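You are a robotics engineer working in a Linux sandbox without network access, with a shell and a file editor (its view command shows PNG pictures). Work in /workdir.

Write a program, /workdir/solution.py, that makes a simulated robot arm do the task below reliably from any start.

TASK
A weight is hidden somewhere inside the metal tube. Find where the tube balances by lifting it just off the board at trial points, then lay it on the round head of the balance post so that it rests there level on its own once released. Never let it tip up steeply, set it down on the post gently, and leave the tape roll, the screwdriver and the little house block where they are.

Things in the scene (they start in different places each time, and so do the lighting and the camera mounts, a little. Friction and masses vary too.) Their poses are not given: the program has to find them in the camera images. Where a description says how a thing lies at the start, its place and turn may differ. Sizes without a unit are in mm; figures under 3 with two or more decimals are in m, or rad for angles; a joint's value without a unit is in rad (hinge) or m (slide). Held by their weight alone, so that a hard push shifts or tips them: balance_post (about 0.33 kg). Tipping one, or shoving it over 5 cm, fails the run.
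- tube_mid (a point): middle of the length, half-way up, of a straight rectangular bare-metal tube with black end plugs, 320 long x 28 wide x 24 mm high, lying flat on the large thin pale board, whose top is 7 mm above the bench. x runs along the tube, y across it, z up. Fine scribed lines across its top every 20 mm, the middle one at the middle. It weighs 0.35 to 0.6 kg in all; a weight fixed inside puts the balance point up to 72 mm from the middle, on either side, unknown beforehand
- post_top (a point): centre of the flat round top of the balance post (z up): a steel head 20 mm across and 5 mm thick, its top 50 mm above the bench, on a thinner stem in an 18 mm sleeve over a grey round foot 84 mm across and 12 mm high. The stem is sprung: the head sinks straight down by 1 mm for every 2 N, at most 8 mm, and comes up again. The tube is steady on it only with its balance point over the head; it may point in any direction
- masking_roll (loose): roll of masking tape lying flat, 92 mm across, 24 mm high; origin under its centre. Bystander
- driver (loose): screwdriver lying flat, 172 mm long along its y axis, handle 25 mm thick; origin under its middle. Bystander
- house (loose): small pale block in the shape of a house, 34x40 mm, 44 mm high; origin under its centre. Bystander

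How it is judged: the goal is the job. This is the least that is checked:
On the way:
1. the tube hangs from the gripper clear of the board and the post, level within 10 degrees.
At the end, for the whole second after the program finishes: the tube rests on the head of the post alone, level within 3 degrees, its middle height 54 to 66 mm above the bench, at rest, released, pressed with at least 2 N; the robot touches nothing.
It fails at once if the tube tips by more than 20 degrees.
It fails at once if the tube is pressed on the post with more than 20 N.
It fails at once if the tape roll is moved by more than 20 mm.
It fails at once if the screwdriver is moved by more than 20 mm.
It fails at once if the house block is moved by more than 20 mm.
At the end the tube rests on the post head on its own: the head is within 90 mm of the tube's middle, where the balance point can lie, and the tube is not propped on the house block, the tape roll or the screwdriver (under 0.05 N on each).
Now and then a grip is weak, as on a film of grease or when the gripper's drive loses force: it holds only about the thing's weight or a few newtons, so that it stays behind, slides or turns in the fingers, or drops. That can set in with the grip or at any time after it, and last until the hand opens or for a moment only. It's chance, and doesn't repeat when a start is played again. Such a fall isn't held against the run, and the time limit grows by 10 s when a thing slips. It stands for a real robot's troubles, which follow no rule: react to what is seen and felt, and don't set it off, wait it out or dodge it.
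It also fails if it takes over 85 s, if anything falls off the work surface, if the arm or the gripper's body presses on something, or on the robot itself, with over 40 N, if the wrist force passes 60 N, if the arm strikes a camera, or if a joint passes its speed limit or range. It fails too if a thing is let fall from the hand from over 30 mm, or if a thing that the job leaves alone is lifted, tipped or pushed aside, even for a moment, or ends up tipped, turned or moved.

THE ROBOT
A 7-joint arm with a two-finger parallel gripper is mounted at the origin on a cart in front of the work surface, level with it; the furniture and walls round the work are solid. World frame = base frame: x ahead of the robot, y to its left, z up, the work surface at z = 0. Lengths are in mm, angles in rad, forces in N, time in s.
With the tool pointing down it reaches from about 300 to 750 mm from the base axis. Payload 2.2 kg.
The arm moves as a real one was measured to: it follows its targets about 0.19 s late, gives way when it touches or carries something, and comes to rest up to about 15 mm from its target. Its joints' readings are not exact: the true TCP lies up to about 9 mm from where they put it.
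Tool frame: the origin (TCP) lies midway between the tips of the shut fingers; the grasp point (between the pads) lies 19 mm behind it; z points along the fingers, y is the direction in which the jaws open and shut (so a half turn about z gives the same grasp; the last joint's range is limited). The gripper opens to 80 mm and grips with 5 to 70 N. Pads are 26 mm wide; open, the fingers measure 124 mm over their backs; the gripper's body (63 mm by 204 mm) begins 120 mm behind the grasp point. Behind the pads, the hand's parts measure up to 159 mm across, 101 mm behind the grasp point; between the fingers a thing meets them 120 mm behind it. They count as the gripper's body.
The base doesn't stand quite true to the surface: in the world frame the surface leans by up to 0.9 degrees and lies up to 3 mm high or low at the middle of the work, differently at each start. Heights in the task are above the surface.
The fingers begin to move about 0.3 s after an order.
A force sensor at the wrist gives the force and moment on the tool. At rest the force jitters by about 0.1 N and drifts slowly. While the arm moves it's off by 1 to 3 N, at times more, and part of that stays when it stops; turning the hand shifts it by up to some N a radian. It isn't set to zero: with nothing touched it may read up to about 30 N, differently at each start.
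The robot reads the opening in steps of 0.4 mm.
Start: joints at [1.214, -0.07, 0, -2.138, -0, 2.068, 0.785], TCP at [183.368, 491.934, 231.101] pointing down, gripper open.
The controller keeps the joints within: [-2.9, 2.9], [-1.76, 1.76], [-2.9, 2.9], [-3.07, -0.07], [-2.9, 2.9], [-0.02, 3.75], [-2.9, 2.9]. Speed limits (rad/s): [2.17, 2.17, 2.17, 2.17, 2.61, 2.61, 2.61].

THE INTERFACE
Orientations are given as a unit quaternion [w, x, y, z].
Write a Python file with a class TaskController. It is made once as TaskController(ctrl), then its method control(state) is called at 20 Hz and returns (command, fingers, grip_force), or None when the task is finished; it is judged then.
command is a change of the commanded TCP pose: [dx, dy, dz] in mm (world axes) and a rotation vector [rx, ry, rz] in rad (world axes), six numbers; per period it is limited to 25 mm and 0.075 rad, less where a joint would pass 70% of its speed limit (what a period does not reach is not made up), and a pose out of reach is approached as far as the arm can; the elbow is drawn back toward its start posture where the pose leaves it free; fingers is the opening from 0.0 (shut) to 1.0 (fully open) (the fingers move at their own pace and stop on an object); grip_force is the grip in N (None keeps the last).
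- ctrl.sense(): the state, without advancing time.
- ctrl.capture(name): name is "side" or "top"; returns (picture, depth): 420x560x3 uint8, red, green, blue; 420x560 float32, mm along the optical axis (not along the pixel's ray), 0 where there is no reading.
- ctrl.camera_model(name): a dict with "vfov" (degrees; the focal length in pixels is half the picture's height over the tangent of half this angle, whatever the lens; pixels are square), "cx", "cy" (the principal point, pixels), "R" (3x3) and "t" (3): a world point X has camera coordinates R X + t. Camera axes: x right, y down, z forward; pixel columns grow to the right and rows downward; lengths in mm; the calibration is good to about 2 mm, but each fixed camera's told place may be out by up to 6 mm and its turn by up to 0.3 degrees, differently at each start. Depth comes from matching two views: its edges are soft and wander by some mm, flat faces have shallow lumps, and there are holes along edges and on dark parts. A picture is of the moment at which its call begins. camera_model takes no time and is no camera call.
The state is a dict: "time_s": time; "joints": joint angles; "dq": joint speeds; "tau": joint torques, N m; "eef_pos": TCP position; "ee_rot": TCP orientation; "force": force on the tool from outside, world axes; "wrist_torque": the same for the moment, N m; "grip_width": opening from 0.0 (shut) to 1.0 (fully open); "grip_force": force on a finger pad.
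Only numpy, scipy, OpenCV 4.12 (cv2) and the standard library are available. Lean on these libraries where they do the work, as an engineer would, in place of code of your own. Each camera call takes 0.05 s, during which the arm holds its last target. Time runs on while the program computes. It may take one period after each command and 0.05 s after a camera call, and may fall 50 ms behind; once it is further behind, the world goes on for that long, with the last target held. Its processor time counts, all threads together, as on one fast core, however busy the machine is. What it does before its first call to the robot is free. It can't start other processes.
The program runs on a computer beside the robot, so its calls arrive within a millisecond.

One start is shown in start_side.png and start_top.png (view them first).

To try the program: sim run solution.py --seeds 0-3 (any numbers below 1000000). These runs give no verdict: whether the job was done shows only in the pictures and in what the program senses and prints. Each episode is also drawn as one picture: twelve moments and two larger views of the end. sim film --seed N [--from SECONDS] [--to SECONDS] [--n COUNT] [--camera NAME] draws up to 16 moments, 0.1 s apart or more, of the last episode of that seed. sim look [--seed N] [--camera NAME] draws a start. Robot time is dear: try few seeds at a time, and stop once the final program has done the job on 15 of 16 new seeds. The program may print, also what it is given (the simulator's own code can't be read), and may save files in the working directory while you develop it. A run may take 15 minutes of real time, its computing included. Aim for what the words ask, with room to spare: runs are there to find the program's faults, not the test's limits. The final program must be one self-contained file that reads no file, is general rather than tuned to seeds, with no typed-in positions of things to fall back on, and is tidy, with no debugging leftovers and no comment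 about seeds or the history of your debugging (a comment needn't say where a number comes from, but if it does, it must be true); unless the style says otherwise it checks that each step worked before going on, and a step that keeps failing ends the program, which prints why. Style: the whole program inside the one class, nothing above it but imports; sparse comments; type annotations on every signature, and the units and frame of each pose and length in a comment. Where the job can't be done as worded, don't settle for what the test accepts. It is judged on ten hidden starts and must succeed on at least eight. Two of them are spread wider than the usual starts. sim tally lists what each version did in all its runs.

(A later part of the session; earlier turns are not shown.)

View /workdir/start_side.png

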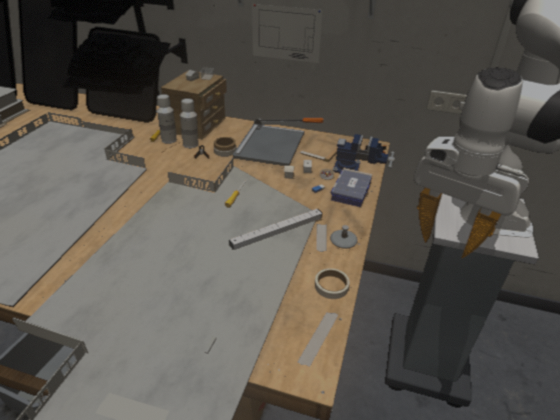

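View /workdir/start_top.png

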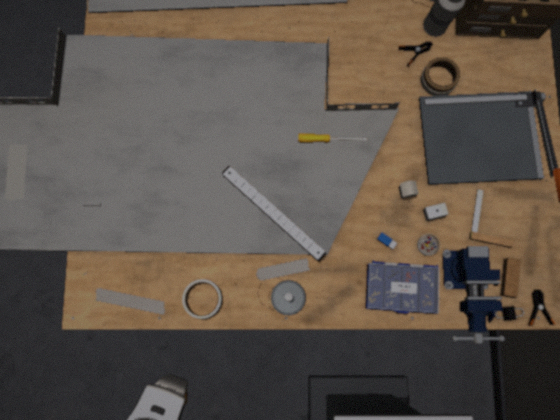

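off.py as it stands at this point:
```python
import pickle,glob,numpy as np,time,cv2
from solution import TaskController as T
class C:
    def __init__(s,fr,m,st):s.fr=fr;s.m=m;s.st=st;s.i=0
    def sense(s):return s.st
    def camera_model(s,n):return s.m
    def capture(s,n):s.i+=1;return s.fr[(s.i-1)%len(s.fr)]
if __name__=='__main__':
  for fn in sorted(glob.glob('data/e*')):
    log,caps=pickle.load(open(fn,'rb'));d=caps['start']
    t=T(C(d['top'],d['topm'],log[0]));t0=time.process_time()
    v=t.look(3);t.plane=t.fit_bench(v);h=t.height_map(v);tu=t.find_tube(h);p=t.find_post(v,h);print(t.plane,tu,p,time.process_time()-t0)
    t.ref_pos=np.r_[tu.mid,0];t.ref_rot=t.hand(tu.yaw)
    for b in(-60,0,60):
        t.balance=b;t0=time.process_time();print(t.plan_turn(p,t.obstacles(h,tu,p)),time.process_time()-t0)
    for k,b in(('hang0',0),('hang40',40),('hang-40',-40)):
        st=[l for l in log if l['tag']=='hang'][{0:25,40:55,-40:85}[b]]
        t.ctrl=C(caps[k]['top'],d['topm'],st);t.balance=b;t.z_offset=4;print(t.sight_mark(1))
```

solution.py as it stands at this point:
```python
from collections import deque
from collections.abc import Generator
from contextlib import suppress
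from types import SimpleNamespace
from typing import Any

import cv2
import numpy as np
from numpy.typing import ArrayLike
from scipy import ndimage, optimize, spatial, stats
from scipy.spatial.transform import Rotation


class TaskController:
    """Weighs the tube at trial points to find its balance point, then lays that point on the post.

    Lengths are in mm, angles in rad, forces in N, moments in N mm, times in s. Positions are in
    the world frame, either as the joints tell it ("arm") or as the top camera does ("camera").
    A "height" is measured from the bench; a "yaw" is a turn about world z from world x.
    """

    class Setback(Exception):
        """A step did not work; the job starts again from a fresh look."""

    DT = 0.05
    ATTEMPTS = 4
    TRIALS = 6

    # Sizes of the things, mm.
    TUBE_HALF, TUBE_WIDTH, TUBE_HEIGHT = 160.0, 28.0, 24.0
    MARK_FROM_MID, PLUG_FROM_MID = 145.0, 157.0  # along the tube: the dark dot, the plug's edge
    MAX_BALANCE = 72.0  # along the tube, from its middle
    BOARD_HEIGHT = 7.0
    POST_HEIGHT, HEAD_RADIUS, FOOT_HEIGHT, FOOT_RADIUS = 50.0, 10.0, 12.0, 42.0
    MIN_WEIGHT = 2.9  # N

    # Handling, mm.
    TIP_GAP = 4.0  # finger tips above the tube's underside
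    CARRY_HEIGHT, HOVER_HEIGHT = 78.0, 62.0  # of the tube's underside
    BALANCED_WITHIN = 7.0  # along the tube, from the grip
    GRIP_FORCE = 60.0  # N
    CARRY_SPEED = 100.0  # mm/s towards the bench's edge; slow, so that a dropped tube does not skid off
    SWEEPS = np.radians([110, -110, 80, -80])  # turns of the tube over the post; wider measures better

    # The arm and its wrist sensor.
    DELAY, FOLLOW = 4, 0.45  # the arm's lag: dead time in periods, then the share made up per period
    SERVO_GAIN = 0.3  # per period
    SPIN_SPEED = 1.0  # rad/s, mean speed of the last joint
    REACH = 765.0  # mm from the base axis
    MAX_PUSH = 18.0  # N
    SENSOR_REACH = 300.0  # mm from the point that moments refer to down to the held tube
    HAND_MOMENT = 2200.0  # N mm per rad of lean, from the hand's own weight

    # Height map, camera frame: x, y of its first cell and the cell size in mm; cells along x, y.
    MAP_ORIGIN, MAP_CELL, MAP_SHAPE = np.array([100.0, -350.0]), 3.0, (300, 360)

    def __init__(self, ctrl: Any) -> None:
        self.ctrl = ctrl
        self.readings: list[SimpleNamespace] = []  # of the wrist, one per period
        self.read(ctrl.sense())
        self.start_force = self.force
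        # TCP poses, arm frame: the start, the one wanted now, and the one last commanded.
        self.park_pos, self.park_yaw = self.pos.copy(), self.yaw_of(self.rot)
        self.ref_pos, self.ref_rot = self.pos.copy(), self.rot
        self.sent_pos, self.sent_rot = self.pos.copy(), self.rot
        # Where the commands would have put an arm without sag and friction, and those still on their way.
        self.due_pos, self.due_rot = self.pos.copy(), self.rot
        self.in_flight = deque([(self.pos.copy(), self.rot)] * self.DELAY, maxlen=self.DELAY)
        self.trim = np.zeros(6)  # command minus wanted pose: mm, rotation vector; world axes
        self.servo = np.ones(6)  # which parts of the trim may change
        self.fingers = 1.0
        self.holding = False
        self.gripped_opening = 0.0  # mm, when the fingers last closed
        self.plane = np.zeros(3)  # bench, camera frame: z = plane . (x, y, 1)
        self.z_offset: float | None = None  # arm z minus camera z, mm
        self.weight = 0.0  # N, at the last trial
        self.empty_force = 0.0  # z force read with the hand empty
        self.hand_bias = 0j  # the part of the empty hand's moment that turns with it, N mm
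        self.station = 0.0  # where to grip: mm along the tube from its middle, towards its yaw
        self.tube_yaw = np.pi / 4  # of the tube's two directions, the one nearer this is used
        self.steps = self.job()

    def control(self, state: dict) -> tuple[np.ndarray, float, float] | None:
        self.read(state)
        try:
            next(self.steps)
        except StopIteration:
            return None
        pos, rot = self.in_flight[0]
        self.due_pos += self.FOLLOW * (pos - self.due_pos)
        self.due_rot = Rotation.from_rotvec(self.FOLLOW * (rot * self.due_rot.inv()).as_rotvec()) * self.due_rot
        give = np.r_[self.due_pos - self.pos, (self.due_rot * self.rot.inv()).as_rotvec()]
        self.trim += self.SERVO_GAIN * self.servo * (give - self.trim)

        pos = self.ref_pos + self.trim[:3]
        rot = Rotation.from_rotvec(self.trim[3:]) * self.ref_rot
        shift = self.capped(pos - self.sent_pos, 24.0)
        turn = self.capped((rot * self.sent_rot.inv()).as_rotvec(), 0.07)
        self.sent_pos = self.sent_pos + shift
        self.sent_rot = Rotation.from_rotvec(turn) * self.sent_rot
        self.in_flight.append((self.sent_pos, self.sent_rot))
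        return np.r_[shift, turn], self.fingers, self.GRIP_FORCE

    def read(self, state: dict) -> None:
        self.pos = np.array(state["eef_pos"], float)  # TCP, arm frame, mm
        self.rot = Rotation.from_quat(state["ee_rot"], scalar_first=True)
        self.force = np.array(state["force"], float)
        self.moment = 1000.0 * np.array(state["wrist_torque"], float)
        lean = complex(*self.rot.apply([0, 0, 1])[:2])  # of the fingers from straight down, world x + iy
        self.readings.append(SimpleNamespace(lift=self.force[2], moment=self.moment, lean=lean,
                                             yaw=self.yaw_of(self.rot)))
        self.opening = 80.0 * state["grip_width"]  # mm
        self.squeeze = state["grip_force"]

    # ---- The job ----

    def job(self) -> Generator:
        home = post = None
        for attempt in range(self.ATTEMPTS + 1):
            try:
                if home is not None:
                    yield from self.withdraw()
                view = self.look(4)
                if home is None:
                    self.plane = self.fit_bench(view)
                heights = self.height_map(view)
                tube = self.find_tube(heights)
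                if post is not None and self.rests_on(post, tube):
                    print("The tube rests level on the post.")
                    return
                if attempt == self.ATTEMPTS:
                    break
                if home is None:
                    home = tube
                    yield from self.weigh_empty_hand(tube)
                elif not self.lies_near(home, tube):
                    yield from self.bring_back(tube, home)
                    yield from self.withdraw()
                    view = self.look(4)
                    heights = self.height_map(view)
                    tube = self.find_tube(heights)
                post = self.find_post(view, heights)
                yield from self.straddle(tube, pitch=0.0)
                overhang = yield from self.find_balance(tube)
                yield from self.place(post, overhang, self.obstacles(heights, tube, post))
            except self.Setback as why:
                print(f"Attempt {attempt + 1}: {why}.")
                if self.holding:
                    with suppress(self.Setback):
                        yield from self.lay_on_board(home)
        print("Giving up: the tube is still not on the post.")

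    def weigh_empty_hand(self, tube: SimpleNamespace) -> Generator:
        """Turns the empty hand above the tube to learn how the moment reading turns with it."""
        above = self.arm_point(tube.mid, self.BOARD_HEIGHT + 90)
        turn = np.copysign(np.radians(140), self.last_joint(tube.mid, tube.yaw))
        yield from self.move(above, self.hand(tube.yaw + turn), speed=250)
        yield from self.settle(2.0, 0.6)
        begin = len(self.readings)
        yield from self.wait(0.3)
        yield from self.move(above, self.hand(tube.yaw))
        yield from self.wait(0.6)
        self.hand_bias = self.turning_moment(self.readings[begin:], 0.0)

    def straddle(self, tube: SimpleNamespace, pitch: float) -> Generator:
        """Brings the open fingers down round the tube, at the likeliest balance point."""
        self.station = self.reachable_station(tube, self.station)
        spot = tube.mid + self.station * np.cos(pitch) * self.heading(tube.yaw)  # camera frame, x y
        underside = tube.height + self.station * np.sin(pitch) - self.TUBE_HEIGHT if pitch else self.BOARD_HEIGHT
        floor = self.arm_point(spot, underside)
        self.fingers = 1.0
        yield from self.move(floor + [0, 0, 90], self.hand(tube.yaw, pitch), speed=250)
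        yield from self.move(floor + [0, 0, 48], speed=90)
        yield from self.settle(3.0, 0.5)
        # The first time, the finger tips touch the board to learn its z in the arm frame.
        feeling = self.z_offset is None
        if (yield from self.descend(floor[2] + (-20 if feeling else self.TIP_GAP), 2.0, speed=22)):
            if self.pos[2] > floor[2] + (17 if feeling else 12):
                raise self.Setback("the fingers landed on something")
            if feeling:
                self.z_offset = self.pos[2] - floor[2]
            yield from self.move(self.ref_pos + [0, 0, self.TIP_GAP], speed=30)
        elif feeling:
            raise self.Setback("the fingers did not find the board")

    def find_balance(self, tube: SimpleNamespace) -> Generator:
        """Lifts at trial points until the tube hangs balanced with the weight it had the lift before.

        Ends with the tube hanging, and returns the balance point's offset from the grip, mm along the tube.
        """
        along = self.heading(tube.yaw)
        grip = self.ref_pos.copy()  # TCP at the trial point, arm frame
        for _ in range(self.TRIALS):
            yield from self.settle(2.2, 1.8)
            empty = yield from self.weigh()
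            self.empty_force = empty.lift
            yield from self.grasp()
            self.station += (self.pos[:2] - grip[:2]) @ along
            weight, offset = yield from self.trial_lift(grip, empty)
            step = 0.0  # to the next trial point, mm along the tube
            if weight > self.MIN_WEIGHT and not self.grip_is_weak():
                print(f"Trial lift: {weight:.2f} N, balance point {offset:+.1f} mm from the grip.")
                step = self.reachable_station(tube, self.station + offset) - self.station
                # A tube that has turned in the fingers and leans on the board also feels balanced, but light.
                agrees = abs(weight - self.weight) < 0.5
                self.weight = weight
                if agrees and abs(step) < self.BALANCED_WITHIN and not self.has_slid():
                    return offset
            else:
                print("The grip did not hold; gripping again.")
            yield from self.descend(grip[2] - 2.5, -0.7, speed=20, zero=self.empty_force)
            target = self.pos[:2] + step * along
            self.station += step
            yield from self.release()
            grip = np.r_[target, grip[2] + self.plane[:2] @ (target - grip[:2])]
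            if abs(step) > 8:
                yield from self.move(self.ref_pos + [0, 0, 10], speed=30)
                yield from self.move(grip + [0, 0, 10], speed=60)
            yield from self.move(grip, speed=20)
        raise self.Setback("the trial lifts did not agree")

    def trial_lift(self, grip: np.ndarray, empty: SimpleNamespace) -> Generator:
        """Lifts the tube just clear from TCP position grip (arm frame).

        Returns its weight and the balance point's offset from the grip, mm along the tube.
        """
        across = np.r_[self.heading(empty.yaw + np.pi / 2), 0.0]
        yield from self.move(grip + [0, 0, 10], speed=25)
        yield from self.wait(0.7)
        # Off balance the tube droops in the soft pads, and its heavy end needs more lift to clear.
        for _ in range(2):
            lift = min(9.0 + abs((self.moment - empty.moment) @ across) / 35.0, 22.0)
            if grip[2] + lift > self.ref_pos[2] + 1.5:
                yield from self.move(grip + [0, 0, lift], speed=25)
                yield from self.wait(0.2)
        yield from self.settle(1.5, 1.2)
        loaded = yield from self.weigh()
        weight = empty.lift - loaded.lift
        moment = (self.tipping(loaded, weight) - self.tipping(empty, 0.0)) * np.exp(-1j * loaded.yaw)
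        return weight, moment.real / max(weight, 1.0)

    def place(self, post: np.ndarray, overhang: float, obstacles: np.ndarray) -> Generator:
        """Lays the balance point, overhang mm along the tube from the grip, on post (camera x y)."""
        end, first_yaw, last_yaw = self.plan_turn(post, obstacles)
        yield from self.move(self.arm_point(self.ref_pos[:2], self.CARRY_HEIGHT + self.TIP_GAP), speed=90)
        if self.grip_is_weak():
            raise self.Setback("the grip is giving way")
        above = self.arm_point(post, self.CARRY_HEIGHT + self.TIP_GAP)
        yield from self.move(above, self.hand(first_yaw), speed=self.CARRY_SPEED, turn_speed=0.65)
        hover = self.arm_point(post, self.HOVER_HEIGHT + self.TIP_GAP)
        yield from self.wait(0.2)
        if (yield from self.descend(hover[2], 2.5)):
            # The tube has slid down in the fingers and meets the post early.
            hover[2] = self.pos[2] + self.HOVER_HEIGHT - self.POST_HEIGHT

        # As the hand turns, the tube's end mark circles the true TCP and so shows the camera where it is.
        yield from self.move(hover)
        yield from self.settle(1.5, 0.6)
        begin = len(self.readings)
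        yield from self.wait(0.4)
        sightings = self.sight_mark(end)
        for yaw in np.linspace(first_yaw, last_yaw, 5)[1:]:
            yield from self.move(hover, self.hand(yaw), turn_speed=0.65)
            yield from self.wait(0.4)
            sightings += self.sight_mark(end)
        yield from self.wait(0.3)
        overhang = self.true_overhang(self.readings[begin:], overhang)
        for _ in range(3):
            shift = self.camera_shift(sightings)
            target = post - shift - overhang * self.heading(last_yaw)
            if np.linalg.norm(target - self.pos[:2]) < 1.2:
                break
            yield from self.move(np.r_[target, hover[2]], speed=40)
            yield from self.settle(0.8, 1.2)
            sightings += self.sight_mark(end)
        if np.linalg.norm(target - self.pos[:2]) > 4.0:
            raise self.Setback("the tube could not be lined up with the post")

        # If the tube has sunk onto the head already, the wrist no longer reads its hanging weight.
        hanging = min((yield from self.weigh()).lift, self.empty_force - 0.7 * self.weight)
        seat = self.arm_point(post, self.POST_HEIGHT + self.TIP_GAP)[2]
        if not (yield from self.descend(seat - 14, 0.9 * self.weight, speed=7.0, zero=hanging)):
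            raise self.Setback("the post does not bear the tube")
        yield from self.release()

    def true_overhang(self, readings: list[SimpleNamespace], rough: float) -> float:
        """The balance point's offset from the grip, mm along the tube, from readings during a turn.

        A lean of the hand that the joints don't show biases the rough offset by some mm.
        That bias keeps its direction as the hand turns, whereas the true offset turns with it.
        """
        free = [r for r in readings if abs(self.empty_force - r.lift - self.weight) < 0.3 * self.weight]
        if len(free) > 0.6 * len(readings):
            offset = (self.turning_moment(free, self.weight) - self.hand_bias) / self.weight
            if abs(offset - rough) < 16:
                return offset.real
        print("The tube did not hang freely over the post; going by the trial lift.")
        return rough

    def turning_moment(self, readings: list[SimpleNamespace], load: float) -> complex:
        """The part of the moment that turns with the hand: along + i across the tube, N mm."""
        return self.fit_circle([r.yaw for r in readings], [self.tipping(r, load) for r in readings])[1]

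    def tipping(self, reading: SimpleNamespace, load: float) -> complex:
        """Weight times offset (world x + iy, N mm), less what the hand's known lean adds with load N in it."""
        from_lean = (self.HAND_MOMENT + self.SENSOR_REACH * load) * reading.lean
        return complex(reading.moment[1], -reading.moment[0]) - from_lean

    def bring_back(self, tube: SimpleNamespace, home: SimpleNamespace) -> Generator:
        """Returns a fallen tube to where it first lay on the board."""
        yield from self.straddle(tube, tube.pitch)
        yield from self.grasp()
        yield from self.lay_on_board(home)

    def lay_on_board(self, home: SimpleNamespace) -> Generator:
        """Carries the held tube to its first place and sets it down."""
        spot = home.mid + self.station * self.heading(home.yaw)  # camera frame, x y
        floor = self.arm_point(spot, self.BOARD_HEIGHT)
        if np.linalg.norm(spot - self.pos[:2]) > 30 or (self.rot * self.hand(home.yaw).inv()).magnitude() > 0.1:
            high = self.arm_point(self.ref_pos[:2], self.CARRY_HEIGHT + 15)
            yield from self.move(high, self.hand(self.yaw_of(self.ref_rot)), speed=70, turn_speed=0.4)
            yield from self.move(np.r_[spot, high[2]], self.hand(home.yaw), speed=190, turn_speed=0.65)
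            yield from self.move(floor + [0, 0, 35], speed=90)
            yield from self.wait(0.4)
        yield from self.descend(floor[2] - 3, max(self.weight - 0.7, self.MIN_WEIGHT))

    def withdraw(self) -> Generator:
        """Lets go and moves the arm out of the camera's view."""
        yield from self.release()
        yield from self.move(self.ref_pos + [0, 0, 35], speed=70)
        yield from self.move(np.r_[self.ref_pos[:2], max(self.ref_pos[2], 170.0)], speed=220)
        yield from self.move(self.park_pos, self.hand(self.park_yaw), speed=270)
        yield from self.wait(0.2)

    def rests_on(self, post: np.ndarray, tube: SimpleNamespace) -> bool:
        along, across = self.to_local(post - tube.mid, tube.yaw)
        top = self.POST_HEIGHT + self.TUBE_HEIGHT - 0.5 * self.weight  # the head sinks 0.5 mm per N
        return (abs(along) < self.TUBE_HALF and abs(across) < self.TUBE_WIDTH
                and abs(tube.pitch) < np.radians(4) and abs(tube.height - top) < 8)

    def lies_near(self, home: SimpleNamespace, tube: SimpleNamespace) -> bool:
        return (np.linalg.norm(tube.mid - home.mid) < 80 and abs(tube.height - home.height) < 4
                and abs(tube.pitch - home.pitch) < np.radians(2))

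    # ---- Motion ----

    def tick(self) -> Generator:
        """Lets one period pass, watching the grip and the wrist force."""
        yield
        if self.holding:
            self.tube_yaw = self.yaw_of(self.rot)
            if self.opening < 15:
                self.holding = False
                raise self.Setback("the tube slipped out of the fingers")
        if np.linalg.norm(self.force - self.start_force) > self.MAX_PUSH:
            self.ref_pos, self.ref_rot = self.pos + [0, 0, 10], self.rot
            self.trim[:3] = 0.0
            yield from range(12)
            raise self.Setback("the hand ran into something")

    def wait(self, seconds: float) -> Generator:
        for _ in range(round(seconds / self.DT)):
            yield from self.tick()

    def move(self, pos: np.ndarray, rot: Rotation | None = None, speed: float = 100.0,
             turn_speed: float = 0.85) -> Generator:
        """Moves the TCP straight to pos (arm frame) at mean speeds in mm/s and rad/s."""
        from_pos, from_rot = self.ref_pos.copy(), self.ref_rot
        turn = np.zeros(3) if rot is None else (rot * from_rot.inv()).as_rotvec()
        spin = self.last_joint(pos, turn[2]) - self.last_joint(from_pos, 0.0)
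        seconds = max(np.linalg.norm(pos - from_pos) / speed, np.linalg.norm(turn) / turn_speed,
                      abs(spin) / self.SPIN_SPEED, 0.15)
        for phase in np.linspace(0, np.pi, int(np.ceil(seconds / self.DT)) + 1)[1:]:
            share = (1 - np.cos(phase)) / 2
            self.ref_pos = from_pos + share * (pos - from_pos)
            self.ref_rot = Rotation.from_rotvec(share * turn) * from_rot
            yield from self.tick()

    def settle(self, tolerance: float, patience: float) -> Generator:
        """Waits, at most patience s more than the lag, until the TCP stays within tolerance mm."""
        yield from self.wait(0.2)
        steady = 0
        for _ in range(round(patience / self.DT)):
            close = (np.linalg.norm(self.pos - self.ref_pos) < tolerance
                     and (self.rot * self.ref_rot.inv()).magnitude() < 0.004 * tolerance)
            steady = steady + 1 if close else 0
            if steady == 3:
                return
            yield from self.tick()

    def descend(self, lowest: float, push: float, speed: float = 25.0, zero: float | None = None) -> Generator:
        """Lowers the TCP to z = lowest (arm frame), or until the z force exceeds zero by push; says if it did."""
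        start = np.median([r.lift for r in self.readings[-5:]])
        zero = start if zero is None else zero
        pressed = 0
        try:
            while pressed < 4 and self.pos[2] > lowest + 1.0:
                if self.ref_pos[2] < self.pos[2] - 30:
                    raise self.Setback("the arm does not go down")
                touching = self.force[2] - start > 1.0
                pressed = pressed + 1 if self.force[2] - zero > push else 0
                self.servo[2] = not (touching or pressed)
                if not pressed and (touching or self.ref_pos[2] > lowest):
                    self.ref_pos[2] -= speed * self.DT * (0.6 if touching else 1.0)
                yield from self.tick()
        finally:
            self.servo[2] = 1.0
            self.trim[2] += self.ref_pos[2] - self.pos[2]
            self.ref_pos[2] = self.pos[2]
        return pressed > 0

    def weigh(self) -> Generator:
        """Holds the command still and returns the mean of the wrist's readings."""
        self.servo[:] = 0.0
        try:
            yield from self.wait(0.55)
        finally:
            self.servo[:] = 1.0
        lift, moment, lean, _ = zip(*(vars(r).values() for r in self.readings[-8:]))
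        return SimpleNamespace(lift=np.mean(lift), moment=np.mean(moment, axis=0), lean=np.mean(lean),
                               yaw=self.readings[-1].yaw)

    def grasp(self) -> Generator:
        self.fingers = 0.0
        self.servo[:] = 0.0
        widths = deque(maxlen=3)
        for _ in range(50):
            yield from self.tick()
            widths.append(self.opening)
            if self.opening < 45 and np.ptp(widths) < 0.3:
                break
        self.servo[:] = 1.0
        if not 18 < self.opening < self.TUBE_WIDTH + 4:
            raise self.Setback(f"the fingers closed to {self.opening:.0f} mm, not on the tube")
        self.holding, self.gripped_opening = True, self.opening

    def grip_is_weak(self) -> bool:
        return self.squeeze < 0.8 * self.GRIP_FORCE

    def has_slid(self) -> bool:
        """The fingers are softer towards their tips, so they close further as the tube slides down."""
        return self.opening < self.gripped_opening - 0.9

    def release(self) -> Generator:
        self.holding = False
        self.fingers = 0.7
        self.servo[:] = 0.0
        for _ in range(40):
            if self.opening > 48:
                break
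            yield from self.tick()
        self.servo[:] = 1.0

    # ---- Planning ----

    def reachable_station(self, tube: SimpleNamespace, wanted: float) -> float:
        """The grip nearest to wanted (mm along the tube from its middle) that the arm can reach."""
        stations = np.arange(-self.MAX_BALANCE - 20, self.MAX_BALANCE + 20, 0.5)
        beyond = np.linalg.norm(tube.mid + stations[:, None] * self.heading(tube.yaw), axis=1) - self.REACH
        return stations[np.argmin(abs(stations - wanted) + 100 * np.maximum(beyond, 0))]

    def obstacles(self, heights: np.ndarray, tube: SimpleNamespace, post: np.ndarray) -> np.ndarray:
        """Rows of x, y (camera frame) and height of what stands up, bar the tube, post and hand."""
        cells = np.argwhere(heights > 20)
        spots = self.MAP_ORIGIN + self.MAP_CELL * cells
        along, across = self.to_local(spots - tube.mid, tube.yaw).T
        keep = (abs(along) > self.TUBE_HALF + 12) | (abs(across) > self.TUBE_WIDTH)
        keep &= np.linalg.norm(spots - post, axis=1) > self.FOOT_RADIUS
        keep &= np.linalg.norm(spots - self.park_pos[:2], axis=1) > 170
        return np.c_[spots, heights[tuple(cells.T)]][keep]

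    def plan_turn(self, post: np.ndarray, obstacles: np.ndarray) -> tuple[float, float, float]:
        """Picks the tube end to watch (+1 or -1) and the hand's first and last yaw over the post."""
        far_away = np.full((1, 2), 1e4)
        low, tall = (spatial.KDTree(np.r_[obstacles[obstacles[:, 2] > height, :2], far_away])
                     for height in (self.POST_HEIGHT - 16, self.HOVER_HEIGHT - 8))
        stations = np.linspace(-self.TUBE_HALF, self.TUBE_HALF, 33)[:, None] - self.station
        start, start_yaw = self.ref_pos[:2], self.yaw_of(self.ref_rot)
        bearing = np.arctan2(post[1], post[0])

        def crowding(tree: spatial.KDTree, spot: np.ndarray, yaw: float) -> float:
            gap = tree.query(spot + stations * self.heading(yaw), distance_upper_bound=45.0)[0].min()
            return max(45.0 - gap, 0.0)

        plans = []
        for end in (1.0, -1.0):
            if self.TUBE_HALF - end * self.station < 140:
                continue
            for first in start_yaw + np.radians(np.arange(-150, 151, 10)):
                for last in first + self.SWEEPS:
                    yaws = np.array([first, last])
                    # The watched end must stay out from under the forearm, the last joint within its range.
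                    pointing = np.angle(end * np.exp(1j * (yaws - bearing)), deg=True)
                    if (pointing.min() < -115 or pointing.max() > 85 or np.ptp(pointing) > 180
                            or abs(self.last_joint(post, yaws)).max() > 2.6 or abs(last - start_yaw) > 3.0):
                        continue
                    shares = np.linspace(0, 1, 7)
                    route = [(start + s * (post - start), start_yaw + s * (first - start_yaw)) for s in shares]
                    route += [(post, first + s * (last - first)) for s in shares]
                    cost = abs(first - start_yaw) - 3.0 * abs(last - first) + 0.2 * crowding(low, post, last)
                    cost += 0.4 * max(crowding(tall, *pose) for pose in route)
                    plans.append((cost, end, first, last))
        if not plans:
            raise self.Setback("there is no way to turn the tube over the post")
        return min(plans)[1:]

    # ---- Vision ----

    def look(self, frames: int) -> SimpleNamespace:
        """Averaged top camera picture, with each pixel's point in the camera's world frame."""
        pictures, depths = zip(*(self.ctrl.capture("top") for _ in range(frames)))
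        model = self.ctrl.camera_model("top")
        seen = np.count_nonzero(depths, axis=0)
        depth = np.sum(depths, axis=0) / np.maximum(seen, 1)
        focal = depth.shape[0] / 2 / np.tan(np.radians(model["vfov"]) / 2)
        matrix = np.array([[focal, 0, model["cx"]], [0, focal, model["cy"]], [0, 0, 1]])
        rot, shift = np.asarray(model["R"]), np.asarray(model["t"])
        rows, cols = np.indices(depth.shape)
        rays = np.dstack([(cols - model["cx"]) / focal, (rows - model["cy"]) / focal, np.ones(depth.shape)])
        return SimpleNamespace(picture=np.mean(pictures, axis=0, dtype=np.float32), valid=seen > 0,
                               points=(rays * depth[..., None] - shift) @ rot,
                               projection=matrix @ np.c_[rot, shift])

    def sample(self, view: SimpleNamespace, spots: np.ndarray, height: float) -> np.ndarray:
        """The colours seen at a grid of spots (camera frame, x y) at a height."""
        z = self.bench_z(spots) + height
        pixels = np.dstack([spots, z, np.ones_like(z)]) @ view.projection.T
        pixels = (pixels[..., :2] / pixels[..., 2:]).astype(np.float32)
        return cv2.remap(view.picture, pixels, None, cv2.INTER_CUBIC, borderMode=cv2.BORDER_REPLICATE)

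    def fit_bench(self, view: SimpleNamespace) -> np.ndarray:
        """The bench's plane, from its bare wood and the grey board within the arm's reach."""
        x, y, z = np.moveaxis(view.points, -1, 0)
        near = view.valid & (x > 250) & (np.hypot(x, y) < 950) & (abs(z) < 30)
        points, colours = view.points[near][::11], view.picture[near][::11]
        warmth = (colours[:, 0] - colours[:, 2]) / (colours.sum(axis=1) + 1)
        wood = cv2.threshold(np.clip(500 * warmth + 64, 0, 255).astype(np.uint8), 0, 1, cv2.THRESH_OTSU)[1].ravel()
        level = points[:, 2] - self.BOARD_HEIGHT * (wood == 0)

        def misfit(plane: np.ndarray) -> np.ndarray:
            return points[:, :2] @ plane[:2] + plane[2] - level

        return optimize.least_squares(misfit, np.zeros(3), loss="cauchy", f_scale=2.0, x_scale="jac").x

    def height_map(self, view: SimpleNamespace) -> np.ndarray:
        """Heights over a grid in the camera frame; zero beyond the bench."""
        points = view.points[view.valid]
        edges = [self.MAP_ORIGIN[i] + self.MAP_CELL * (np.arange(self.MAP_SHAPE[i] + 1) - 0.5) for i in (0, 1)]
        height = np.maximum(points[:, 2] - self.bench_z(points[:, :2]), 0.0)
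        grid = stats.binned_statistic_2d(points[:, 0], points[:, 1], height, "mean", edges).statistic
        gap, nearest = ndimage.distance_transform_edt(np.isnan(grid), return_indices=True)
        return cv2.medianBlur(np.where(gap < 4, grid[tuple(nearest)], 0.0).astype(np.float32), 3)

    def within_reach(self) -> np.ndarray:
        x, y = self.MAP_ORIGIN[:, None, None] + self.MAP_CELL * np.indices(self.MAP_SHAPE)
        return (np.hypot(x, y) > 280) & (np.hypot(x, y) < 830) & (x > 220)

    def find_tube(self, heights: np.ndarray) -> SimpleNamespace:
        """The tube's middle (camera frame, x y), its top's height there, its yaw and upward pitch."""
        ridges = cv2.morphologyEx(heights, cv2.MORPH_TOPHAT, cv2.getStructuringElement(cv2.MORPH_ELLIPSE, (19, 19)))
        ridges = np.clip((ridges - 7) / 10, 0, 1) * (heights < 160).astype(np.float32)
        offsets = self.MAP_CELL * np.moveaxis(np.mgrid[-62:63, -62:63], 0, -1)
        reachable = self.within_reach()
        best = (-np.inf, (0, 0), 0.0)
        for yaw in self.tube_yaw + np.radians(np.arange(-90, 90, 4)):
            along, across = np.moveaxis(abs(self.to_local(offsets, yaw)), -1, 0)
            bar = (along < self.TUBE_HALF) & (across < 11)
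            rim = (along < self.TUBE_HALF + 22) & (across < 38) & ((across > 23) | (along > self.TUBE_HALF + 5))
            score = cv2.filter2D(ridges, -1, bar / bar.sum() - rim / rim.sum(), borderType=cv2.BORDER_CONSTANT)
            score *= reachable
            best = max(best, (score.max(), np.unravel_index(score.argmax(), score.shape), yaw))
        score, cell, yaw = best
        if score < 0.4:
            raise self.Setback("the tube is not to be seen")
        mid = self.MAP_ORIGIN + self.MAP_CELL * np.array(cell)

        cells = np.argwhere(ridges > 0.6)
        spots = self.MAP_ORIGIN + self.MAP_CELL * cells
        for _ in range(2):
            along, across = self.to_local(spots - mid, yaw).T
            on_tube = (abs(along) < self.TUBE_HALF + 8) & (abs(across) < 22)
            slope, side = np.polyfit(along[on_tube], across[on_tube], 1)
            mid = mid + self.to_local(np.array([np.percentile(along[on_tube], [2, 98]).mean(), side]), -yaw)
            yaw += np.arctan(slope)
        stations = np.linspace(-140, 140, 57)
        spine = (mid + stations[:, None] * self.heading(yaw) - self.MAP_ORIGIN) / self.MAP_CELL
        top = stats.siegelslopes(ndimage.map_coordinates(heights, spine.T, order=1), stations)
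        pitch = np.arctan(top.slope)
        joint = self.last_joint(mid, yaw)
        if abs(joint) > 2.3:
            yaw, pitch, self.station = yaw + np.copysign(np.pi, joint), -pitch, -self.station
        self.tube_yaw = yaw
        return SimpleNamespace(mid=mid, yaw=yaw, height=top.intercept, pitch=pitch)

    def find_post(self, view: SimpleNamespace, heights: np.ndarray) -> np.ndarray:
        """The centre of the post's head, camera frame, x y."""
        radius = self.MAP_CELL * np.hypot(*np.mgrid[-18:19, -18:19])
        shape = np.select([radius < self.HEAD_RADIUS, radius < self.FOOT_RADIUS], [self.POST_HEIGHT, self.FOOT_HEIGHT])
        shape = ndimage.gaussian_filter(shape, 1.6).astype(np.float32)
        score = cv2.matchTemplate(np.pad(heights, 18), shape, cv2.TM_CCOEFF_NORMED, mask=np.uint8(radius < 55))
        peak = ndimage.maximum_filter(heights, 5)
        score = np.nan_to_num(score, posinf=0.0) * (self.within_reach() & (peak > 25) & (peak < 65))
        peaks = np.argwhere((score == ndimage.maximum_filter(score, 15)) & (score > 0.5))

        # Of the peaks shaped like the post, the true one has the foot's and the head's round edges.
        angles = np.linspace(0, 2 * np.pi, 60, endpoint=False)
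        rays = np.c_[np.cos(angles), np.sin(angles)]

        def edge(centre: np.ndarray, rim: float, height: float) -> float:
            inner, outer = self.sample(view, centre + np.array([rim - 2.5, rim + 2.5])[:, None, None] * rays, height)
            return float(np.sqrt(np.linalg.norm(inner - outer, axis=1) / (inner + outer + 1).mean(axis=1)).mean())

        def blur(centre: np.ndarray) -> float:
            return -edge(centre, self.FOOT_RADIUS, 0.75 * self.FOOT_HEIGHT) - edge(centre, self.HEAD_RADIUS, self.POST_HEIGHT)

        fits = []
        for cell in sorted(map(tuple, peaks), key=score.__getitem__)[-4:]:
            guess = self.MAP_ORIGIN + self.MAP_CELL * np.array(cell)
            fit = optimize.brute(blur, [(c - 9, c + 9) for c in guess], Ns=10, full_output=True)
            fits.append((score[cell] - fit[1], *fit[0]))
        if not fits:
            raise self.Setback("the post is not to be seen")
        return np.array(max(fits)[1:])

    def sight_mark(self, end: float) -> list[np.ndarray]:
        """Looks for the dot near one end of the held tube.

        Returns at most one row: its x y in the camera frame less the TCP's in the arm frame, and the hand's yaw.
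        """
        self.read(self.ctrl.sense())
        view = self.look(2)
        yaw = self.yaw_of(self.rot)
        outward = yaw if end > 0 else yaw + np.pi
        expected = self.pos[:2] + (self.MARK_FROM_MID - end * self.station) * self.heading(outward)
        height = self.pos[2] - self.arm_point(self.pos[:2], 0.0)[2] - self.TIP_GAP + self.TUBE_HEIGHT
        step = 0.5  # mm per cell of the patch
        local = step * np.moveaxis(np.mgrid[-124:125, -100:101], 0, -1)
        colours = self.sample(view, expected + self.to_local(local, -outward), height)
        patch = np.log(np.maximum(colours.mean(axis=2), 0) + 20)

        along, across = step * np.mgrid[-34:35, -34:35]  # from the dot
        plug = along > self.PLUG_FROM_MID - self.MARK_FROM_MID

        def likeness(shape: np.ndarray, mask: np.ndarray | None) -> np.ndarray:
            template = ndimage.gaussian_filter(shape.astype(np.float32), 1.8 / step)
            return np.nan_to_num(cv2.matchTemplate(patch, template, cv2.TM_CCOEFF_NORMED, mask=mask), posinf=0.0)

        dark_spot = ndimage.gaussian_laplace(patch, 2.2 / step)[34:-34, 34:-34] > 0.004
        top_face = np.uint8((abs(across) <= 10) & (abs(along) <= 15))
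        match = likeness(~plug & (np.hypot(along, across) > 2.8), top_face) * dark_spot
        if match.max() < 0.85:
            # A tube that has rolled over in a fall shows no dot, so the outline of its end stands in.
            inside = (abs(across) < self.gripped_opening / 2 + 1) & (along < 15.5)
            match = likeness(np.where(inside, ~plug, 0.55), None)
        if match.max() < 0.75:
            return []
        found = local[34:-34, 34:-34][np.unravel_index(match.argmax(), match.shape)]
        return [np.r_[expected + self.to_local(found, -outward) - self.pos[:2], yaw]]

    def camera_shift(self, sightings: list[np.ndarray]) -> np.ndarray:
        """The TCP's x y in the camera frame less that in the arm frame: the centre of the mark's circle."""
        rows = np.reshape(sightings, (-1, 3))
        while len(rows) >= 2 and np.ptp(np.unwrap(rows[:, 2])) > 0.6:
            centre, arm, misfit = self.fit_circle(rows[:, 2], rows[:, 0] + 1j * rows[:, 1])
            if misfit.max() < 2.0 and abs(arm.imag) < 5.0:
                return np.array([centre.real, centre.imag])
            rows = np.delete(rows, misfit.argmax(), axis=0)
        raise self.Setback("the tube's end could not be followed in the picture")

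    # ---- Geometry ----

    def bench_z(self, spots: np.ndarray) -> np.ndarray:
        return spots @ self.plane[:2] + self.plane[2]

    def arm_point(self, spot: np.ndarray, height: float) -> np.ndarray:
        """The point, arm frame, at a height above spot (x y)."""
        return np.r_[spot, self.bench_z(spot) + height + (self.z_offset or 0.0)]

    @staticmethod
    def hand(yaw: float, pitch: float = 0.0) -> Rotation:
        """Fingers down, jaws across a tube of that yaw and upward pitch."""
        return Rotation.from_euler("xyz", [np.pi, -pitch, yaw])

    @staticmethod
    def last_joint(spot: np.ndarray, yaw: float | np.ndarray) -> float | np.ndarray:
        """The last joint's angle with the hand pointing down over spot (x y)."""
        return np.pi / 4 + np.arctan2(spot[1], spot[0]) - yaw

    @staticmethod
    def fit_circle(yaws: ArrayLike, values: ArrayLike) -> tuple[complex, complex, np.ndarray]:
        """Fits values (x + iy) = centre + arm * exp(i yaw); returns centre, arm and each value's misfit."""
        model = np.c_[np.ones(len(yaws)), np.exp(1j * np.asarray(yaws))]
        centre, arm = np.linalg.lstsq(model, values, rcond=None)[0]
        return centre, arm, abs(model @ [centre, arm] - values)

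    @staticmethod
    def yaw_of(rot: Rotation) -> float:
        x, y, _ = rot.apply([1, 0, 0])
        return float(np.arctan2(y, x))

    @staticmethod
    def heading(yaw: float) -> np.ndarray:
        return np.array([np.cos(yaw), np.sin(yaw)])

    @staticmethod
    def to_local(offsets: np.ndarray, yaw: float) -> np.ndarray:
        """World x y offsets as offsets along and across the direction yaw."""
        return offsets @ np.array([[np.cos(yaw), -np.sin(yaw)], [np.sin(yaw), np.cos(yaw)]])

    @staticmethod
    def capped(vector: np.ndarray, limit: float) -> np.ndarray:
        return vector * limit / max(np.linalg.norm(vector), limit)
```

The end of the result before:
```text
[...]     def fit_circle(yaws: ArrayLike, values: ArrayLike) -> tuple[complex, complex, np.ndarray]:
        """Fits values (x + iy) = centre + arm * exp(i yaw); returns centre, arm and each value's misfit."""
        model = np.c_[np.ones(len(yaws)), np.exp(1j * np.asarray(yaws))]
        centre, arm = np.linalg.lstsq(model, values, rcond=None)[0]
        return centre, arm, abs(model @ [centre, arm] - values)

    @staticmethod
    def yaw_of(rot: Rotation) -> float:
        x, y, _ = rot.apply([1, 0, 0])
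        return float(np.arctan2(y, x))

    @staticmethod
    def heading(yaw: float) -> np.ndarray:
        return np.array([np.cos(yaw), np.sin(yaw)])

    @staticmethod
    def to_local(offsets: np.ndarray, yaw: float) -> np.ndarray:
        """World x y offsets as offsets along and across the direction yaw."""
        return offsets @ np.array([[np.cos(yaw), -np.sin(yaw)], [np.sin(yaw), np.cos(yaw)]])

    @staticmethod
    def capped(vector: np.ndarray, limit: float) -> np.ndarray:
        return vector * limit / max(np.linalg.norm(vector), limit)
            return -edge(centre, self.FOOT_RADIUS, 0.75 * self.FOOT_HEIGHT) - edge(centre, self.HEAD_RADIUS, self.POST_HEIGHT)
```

```bash
cd /workdir; python3 - <<'E'
exec(open('ed.py').read())
rep("(17 if feeling else 12)","(22 if feeling else 12)")
rep("""            return -edge(centre, self.FOOT_RADIUS, 0.75 * self.FOOT_HEIGHT) - edge(centre, self.HEAD_RADIUS, self.POST_HEIGHT)
""","""            foot = edge(centre, self.FOOT_RADIUS, 0.75 * self.FOOT_HEIGHT)
            return -foot - edge(centre, self.HEAD_RADIUS, self.POST_HEIGHT)
""")
between("        lift, moment, lean, _ = zip","    def grasp(",'''        last = self.readings[-8:]
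        return SimpleNamespace(lift=np.mean([r.lift for r in last]), moment=np.mean([r.moment for r in last], axis=0),
                               lean=np.mean([r.lean for r in last]), yaw=last[-1].yaw)

''')
rep("            yield from range(12)\n","            yield from range(12)  # unwatched periods in which to back off\n")
rep("# of the wrist, one per period","# of the wrist: z force (lift), moment, lean, yaw")
rep("        pos, rot = self.in_flight[0]\n","        # Trim the command by however far the arm is from where its lag alone would leave it.\n        pos, rot = self.in_flight[0]\n")
rep("BOARD_HEIGHT + 90)\n","BOARD_HEIGHT + 90)  # TCP, arm frame\n")
rep("        floor = self.arm_point(spot, underside)\n","        floor = self.arm_point(spot, underside)  # TCP level with the tube's underside, arm frame\n")
rep("        above = self.arm_point(post, self.CARRY_HEIGHT + self.TIP_GAP)\n","        above = self.arm_point(post, self.CARRY_HEIGHT + self.TIP_GAP)  # TCP, arm frame\n")
rep("        hover = self.arm_point(post, self.HOVER_HEIGHT + self.TIP_GAP)\n","        hover = self.arm_point(post, self.HOVER_HEIGHT + self.TIP_GAP)  # TCP, arm frame\n")
rep("self.heading(last_yaw)\n","self.heading(last_yaw)  # TCP, arm frame, x y\n")
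rep("self.POST_HEIGHT + self.TIP_GAP)[2]\n","self.POST_HEIGHT + self.TIP_GAP)[2]  # TCP z on first touch, arm frame\n")
rep("target = self.pos[:2] + step * along\n","target = self.pos[:2] + step * along  # arm frame, x y\n")
rep("        floor = self.arm_point(spot, self.BOARD_HEIGHT)\n","        floor = self.arm_point(spot, self.BOARD_HEIGHT)  # arm frame\n")
rep("        home = post = None\n","        home = post = None  # camera frame: the tube as first seen, and x y of the post's head\n")
rep("        expected = self.pos[:2] +","        # Where the dot should be (x y, and height), taking the arm frame for the camera's.\n        expected = self.pos[:2] +")
rep("""        # As the hand turns, the tube's end mark circles the true TCP and so shows the camera where it is.
        yield from self.move(hover)
        yield from self.settle(1.5, 0.6)
""","""        yield from self.move(hover)
        yield from self.settle(1.5, 0.6)

        # As the hand turns, the tube's end mark circles the true TCP and so shows the camera where it is.
""")
rep("HOVER_HEIGHT - self.POST_HEIGHT\n\n        yield","HOVER_HEIGHT - self.POST_HEIGHT\n        yield")
save()
E
sed -n 285,470p solution.py
sed -e 's/^        if not fits:/        print("   post",[(round(float(score[c]),2),round(float(peak[c]))) for c in sorted(map(tuple,peaks),key=score.__getitem__)],np.round([f[0] for f in fits],2))\n&/' -e 's/^        if score < 0.4:/        print("tube %.2f"%score,end="")\n&/' solution.py > dbg.py
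python3 - <<'E'
import pickle,numpy as np,glob
from dbg import TaskController as T
from off import C
for f in sorted(glob.glob('data/r*')):
    log,caps,m,ev=pickle.load(open(f,'rb'))
    s=T(C([(c[1],c[2].astype(np.float32)) for c in caps[:4]],m,log[0]));v=s.look(4);s.plane=s.fit_bench(v);h=s.height_map(v);tu=s.find_tube(h);s.find_post(v,h)
E
```

```text
        yield from self.release()

    def true_overhang(self, readings: list[SimpleNamespace], rough: float) -> float:
        """The balance point's offset from the grip, mm along the tube, from readings during a turn.

        A lean of the hand that the joints don't show biases the rough offset by some mm.
        That bias keeps its direction as the hand turns, whereas the true offset turns with it.
        """
        free = [r for r in readings if abs(self.empty_force - r.lift - self.weight) < 0.3 * self.weight]
        if len(free) > 0.6 * len(readings):
            offset = (self.turning_moment(free, self.weight) - self.hand_bias) / self.weight
            if abs(offset - rough) < 16:
                return offset.real
        print("The tube did not hang freely over the post; going by the trial lift.")
        return rough

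    def turning_moment(self, readings: list[SimpleNamespace], load: float) -> complex:
        """The part of the moment that turns with the hand: along + i across the tube, N mm."""
        return self.fit_circle([r.yaw for r in readings], [self.tipping(r, load) for r in readings])[1]

    def tipping(self, reading: SimpleNamespace, load: float) -> complex:
        """Weight times offset (world x + iy, N mm), less what the hand's known lean adds with load N in it."""
        from_lean = (self.HAND_MOMENT + self.SENSOR_REACH * load) * reading.lean
        return complex(reading.moment[1], -reading.moment[0]) - from_lean

    def bring_back(self, tube: SimpleNamespace, home: SimpleNamespace) -> Generator:
        """Returns a fallen tube to where it first lay on the board."""
        yield from self.straddle(tube, tube.pitch)
        yield from self.grasp()
        yield from self.lay_on_board(home)

    def lay_on_board(self, home: SimpleNamespace) -> Generator:
        """Carries the held tube to its first place and sets it down."""
        spot = home.mid + self.station * self.heading(home.yaw)  # camera frame, x y
        floor = self.arm_point(spot, self.BOARD_HEIGHT)  # arm frame
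        if np.linalg.norm(spot - self.pos[:2]) > 30 or (self.rot * self.hand(home.yaw).inv()).magnitude() > 0.1:
            high = self.arm_point(self.ref_pos[:2], self.CARRY_HEIGHT + 15)
            yield from self.move(high, self.hand(self.yaw_of(self.ref_rot)), speed=70, turn_speed=0.4)
            yield from self.move(np.r_[spot, high[2]], self.hand(home.yaw), speed=190, turn_speed=0.65)
            yield from self.move(floor + [0, 0, 35], speed=90)
            yield from self.wait(0.4)
        yield from self.descend(floor[2] - 3, max(self.weight - 0.7, self.MIN_WEIGHT))

    def withdraw(self) -> Generator:
        """Lets go and moves the arm out of the camera's view."""
        yield from self.release()
        yield from self.move(self.ref_pos + [0, 0, 35], speed=70)
        yield from self.move(np.r_[self.ref_pos[:2], max(self.ref_pos[2], 170.0)], speed=220)
        yield from self.move(self.park_pos, self.hand(self.park_yaw), speed=270)
        yield from self.wait(0.2)

    def rests_on(self, post: np.ndarray, tube: SimpleNamespace) -> bool:
        along, across = self.to_local(post - tube.mid, tube.yaw)
        top = self.POST_HEIGHT + self.TUBE_HEIGHT - 0.5 * self.weight  # the head sinks 0.5 mm per N
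        return (abs(along) < self.TUBE_HALF and abs(across) < self.TUBE_WIDTH
                and abs(tube.pitch) < np.radians(4) and abs(tube.height - top) < 8)

    def lies_near(self, home: SimpleNamespace, tube: SimpleNamespace) -> bool:
        return (np.linalg.norm(tube.mid - home.mid) < 80 and abs(tube.height - home.height) < 4
                and abs(tube.pitch - home.pitch) < np.radians(2))

    # ---- Motion ----

    def tick(self) -> Generator:
        """Lets one period pass, watching the grip and the wrist force."""
        yield
        if self.holding:
            self.tube_yaw = self.yaw_of(self.rot)
            if self.opening < 15:
                self.holding = False
                raise self.Setback("the tube slipped out of the fingers")
        if np.linalg.norm(self.force - self.start_force) > self.MAX_PUSH:
            self.ref_pos, self.ref_rot = self.pos + [0, 0, 10], self.rot
            self.trim[:3] = 0.0
            yield from range(12)  # unwatched periods in which to back off
            raise self.Setback("the hand ran into something")

    def wait(self, seconds: float) -> Generator:
        for _ in range(round(seconds / self.DT)):
            yield from self.tick()

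    def move(self, pos: np.ndarray, rot: Rotation | None = None, speed: float = 100.0,
             turn_speed: float = 0.85) -> Generator:
        """Moves the TCP straight to pos (arm frame) at mean speeds in mm/s and rad/s."""
        from_pos, from_rot = self.ref_pos.copy(), self.ref_rot
        turn = np.zeros(3) if rot is None else (rot * from_rot.inv()).as_rotvec()
        spin = self.last_joint(pos, turn[2]) - self.last_joint(from_pos, 0.0)
        seconds = max(np.linalg.norm(pos - from_pos) / speed, np.linalg.norm(turn) / turn_speed,
                      abs(spin) / self.SPIN_SPEED, 0.15)
        for phase in np.linspace(0, np.pi, int(np.ceil(seconds / self.DT)) + 1)[1:]:
            share = (1 - np.cos(phase)) / 2
            self.ref_pos = from_pos + share * (pos - from_pos)
            self.ref_rot = Rotation.from_rotvec(share * turn) * from_rot
            yield from self.tick()

    def settle(self, tolerance: float, patience: float) -> Generator:
        """Waits, at most patience s more than the lag, until the TCP stays within tolerance mm."""
        yield from self.wait(0.2)
        steady = 0
        for _ in range(round(patience / self.DT)):
            close = (np.linalg.norm(self.pos - self.ref_pos) < tolerance
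                     and (self.rot * self.ref_rot.inv()).magnitude() < 0.004 * tolerance)
            steady = steady + 1 if close else 0
            if steady == 3:
                return
            yield from self.tick()

    def descend(self, lowest: float, push: float, speed: float = 25.0, zero: float | None = None) -> Generator:
        """Lowers the TCP to z = lowest (arm frame), or until the z force exceeds zero by push; says if it did."""
        start = np.median([r.lift for r in self.readings[-5:]])
        zero = start if zero is None else zero
        pressed = 0
        try:
            while pressed < 4 and self.pos[2] > lowest + 1.0:
                if self.ref_pos[2] < self.pos[2] - 30:
                    raise self.Setback("the arm does not go down")
                touching = self.force[2] - start > 1.0
                pressed = pressed + 1 if self.force[2] - zero > push else 0
                self.servo[2] = not (touching or pressed)
                if not pressed and (touching or self.ref_pos[2] > lowest):
                    self.ref_pos[2] -= speed * self.DT * (0.6 if touching else 1.0)
                yield from self.tick()
        finally:
            self.servo[2] = 1.0
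            self.trim[2] += self.ref_pos[2] - self.pos[2]
            self.ref_pos[2] = self.pos[2]
        return pressed > 0

    def weigh(self) -> Generator:
        """Holds the command still and returns the mean of the wrist's readings."""
        self.servo[:] = 0.0
        try:
            yield from self.wait(0.55)
        finally:
            self.servo[:] = 1.0
        last = self.readings[-8:]
        return SimpleNamespace(lift=np.mean([r.lift for r in last]), moment=np.mean([r.moment for r in last], axis=0),
                               lean=np.mean([r.lean for r in last]), yaw=last[-1].yaw)

    def grasp(self) -> Generator:
        self.fingers = 0.0
        self.servo[:] = 0.0
        widths = deque(maxlen=3)
        for _ in range(50):
            yield from self.tick()
            widths.append(self.opening)
            if self.opening < 45 and np.ptp(widths) < 0.3:
                break
        self.servo[:] = 1.0
        if not 18 < self.opening < self.TUBE_WIDTH + 4:
            raise self.Setback(f"the fingers closed to {self.opening:.0f} mm, not on the tube")
        self.holding, self.gripped_opening = True, self.opening

    def grip_is_weak(self) -> bool:
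        return self.squeeze < 0.8 * self.GRIP_FORCE

    def has_slid(self) -> bool:
        """The fingers are softer towards their tips, so they close further as the tube slides down."""
        return self.opening < self.gripped_opening - 0.9

    def release(self) -> Generator:
        self.holding = False
        self.fingers = 0.7
        self.servo[:] = 0.0
        for _ in range(40):
            if self.opening > 48:
                break
            yield from self.tick()
        self.servo[:] = 1.0

    # ---- Planning ----

    def reachable_station(self, tube: SimpleNamespace, wanted: float) -> float:
        """The grip nearest to wanted (mm along the tube from its middle) that the arm can reach."""
        stations = np.arange(-self.MAX_BALANCE - 20, self.MAX_BALANCE + 20, 0.5)
        beyond = np.linalg.norm(tube.mid + stations[:, None] * self.heading(tube.yaw), axis=1) - self.REACH
        return stations[np.argmin(abs(stations - wanted) + 100 * np.maximum(beyond, 0))]

    def obstacles(self, heights: np.ndarray, tube: SimpleNamespace, post: np.ndarray) -> np.ndarray:
        """Rows of x, y (camera frame) and height of what stands up, bar the tube, post and hand."""
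        cells = np.argwhere(heights > 20)
        spots = self.MAP_ORIGIN + self.MAP_CELL * cells
        along, across = self.to_local(spots - tube.mid, tube.yaw).T
        keep = (abs(along) > self.TUBE_HALF + 12) | (abs(across) > self.TUBE_WIDTH)
        keep &= np.linalg.norm(spots - post, axis=1) > self.FOOT_RADIUS
        keep &= np.linalg.norm(spots - self.park_pos[:2], axis=1) > 170
tube 0.98   post [(0.52, 44), (0.56, 33), (0.57, 30), (0.62, 33), (0.7, 31), (0.76, 29), (0.8, 41), (0.96, 43)] [1.29 1.38 1.43 2.05]
tube 0.95   post [(0.57, 35), (0.58, 29), (0.62, 30), (0.62, 27), (0.65, 27), (0.78, 31), (0.79, 41), (0.94, 39)] [0.92 1.33 1.22 1.85]
tube 0.96   post [(0.53, 29), (0.59, 25), (0.61, 34), (0.61, 42), (0.62, 30), (0.64, 32), (0.7, 27), (0.79, 39), (0.8, 32), (0.95, 47)] [1.26 1.29 1.39 2.08]
tube 0.95   post [(0.51, 41), (0.57, 35), (0.63, 33), (0.63, 34), (0.69, 33), (0.76, 30), (0.77, 38), (0.91, 38)] [1.26 1.3  1.34 2.09]
tube 0.95   post [(0.51, 30), (0.53, 25), (0.55, 29), (0.57, 32), (0.6, 27), (0.65, 32), (0.78, 31), (0.8, 41), (0.92, 39)] [1.32 1.34 1.32 2.14]
tube 0.97   post [(0.51, 41), (0.53, 33), (0.58, 31), (0.59, 29), (0.65, 30), (0.76, 31), (0.79, 40), (0.95, 43)] [1.19 1.33 1.25 2.07]
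tube 0.96   post [(0.5, 34), (0.5, 30), (0.54, 26), (0.61, 31), (0.63, 28), (0.77, 30), (0.79, 42), (0.95, 42)] [1.18 1.33 1.3  2.  ]
tube 0.95   post [(0.5, 42), (0.52, 33), (0.53, 31), (0.53, 29), (0.7, 33), (0.71, 27), (0.78, 29), (0.8, 41), (0.96, 41)] [1.23 1.36 1.38 2.02]
tube 0.97   post [(0.5, 26), (0.51, 34), (0.55, 35), (0.58, 31), (0.6, 26), (0.7, 29), (0.75, 26), (0.81, 40), (0.9, 42)] [1.26 1.29 1.25 1.98]
tube 0.94   post [(0.55, 33), (0.61, 25), (0.62, 34), (0.65, 29), (0.68, 32), (0.76, 28), (0.79, 39), (0.96, 40)] [1.18 1.39 1.4  1.99]
tube 0.97   post [(0.51, 43), (0.52, 33), (0.58, 32), (0.62, 26), (0.65, 32), (0.75, 29), (0.78, 40), (0.96, 42)] [1.17 1.33 1.27 1.97]
tube 0.98   post [(0.58, 35), (0.58, 27), (0.59, 32), (0.61, 33), (0.77, 28), (0.81, 42), (0.95, 45)] [1.19 1.32 1.34 1.94]
tube 0.95   post [(0.54, 28), (0.55, 32), (0.56, 27), (0.57, 31), (0.65, 33), (0.74, 25), (0.77, 33), (0.78, 40), (0.95, 44)] [1.08 1.33 1.32 2.  ]
tube 0.96   post [(0.51, 33), (0.56, 30), (0.56, 30), (0.61, 42), (0.66, 29), (0.78, 32), (0.79, 38), (0.95, 40)] [1.25 1.42 1.26 2.09]
tube 0.91   post [(0.55, 33), (0.57, 26), (0.58, 33), (0.59, 30), (0.61, 28), (0.62, 29), (0.79, 36), (0.79, 30), (0.95, 42)] [1.17 1.29 1.36 1.98]
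tube 0.95   post [(0.55, 28), (0.55, 33), (0.56, 27), (0.61, 34), (0.62, 25), (0.74, 38), (0.76, 31), (0.96, 38)] [1.18 1.46 1.37 2.02]
tube 0.97   post [(0.56, 33), (0.58, 33), (0.74, 31), (0.75, 26), (0.79, 34), (0.97, 44)] [1.33 1.33 1.25 2.13]
```

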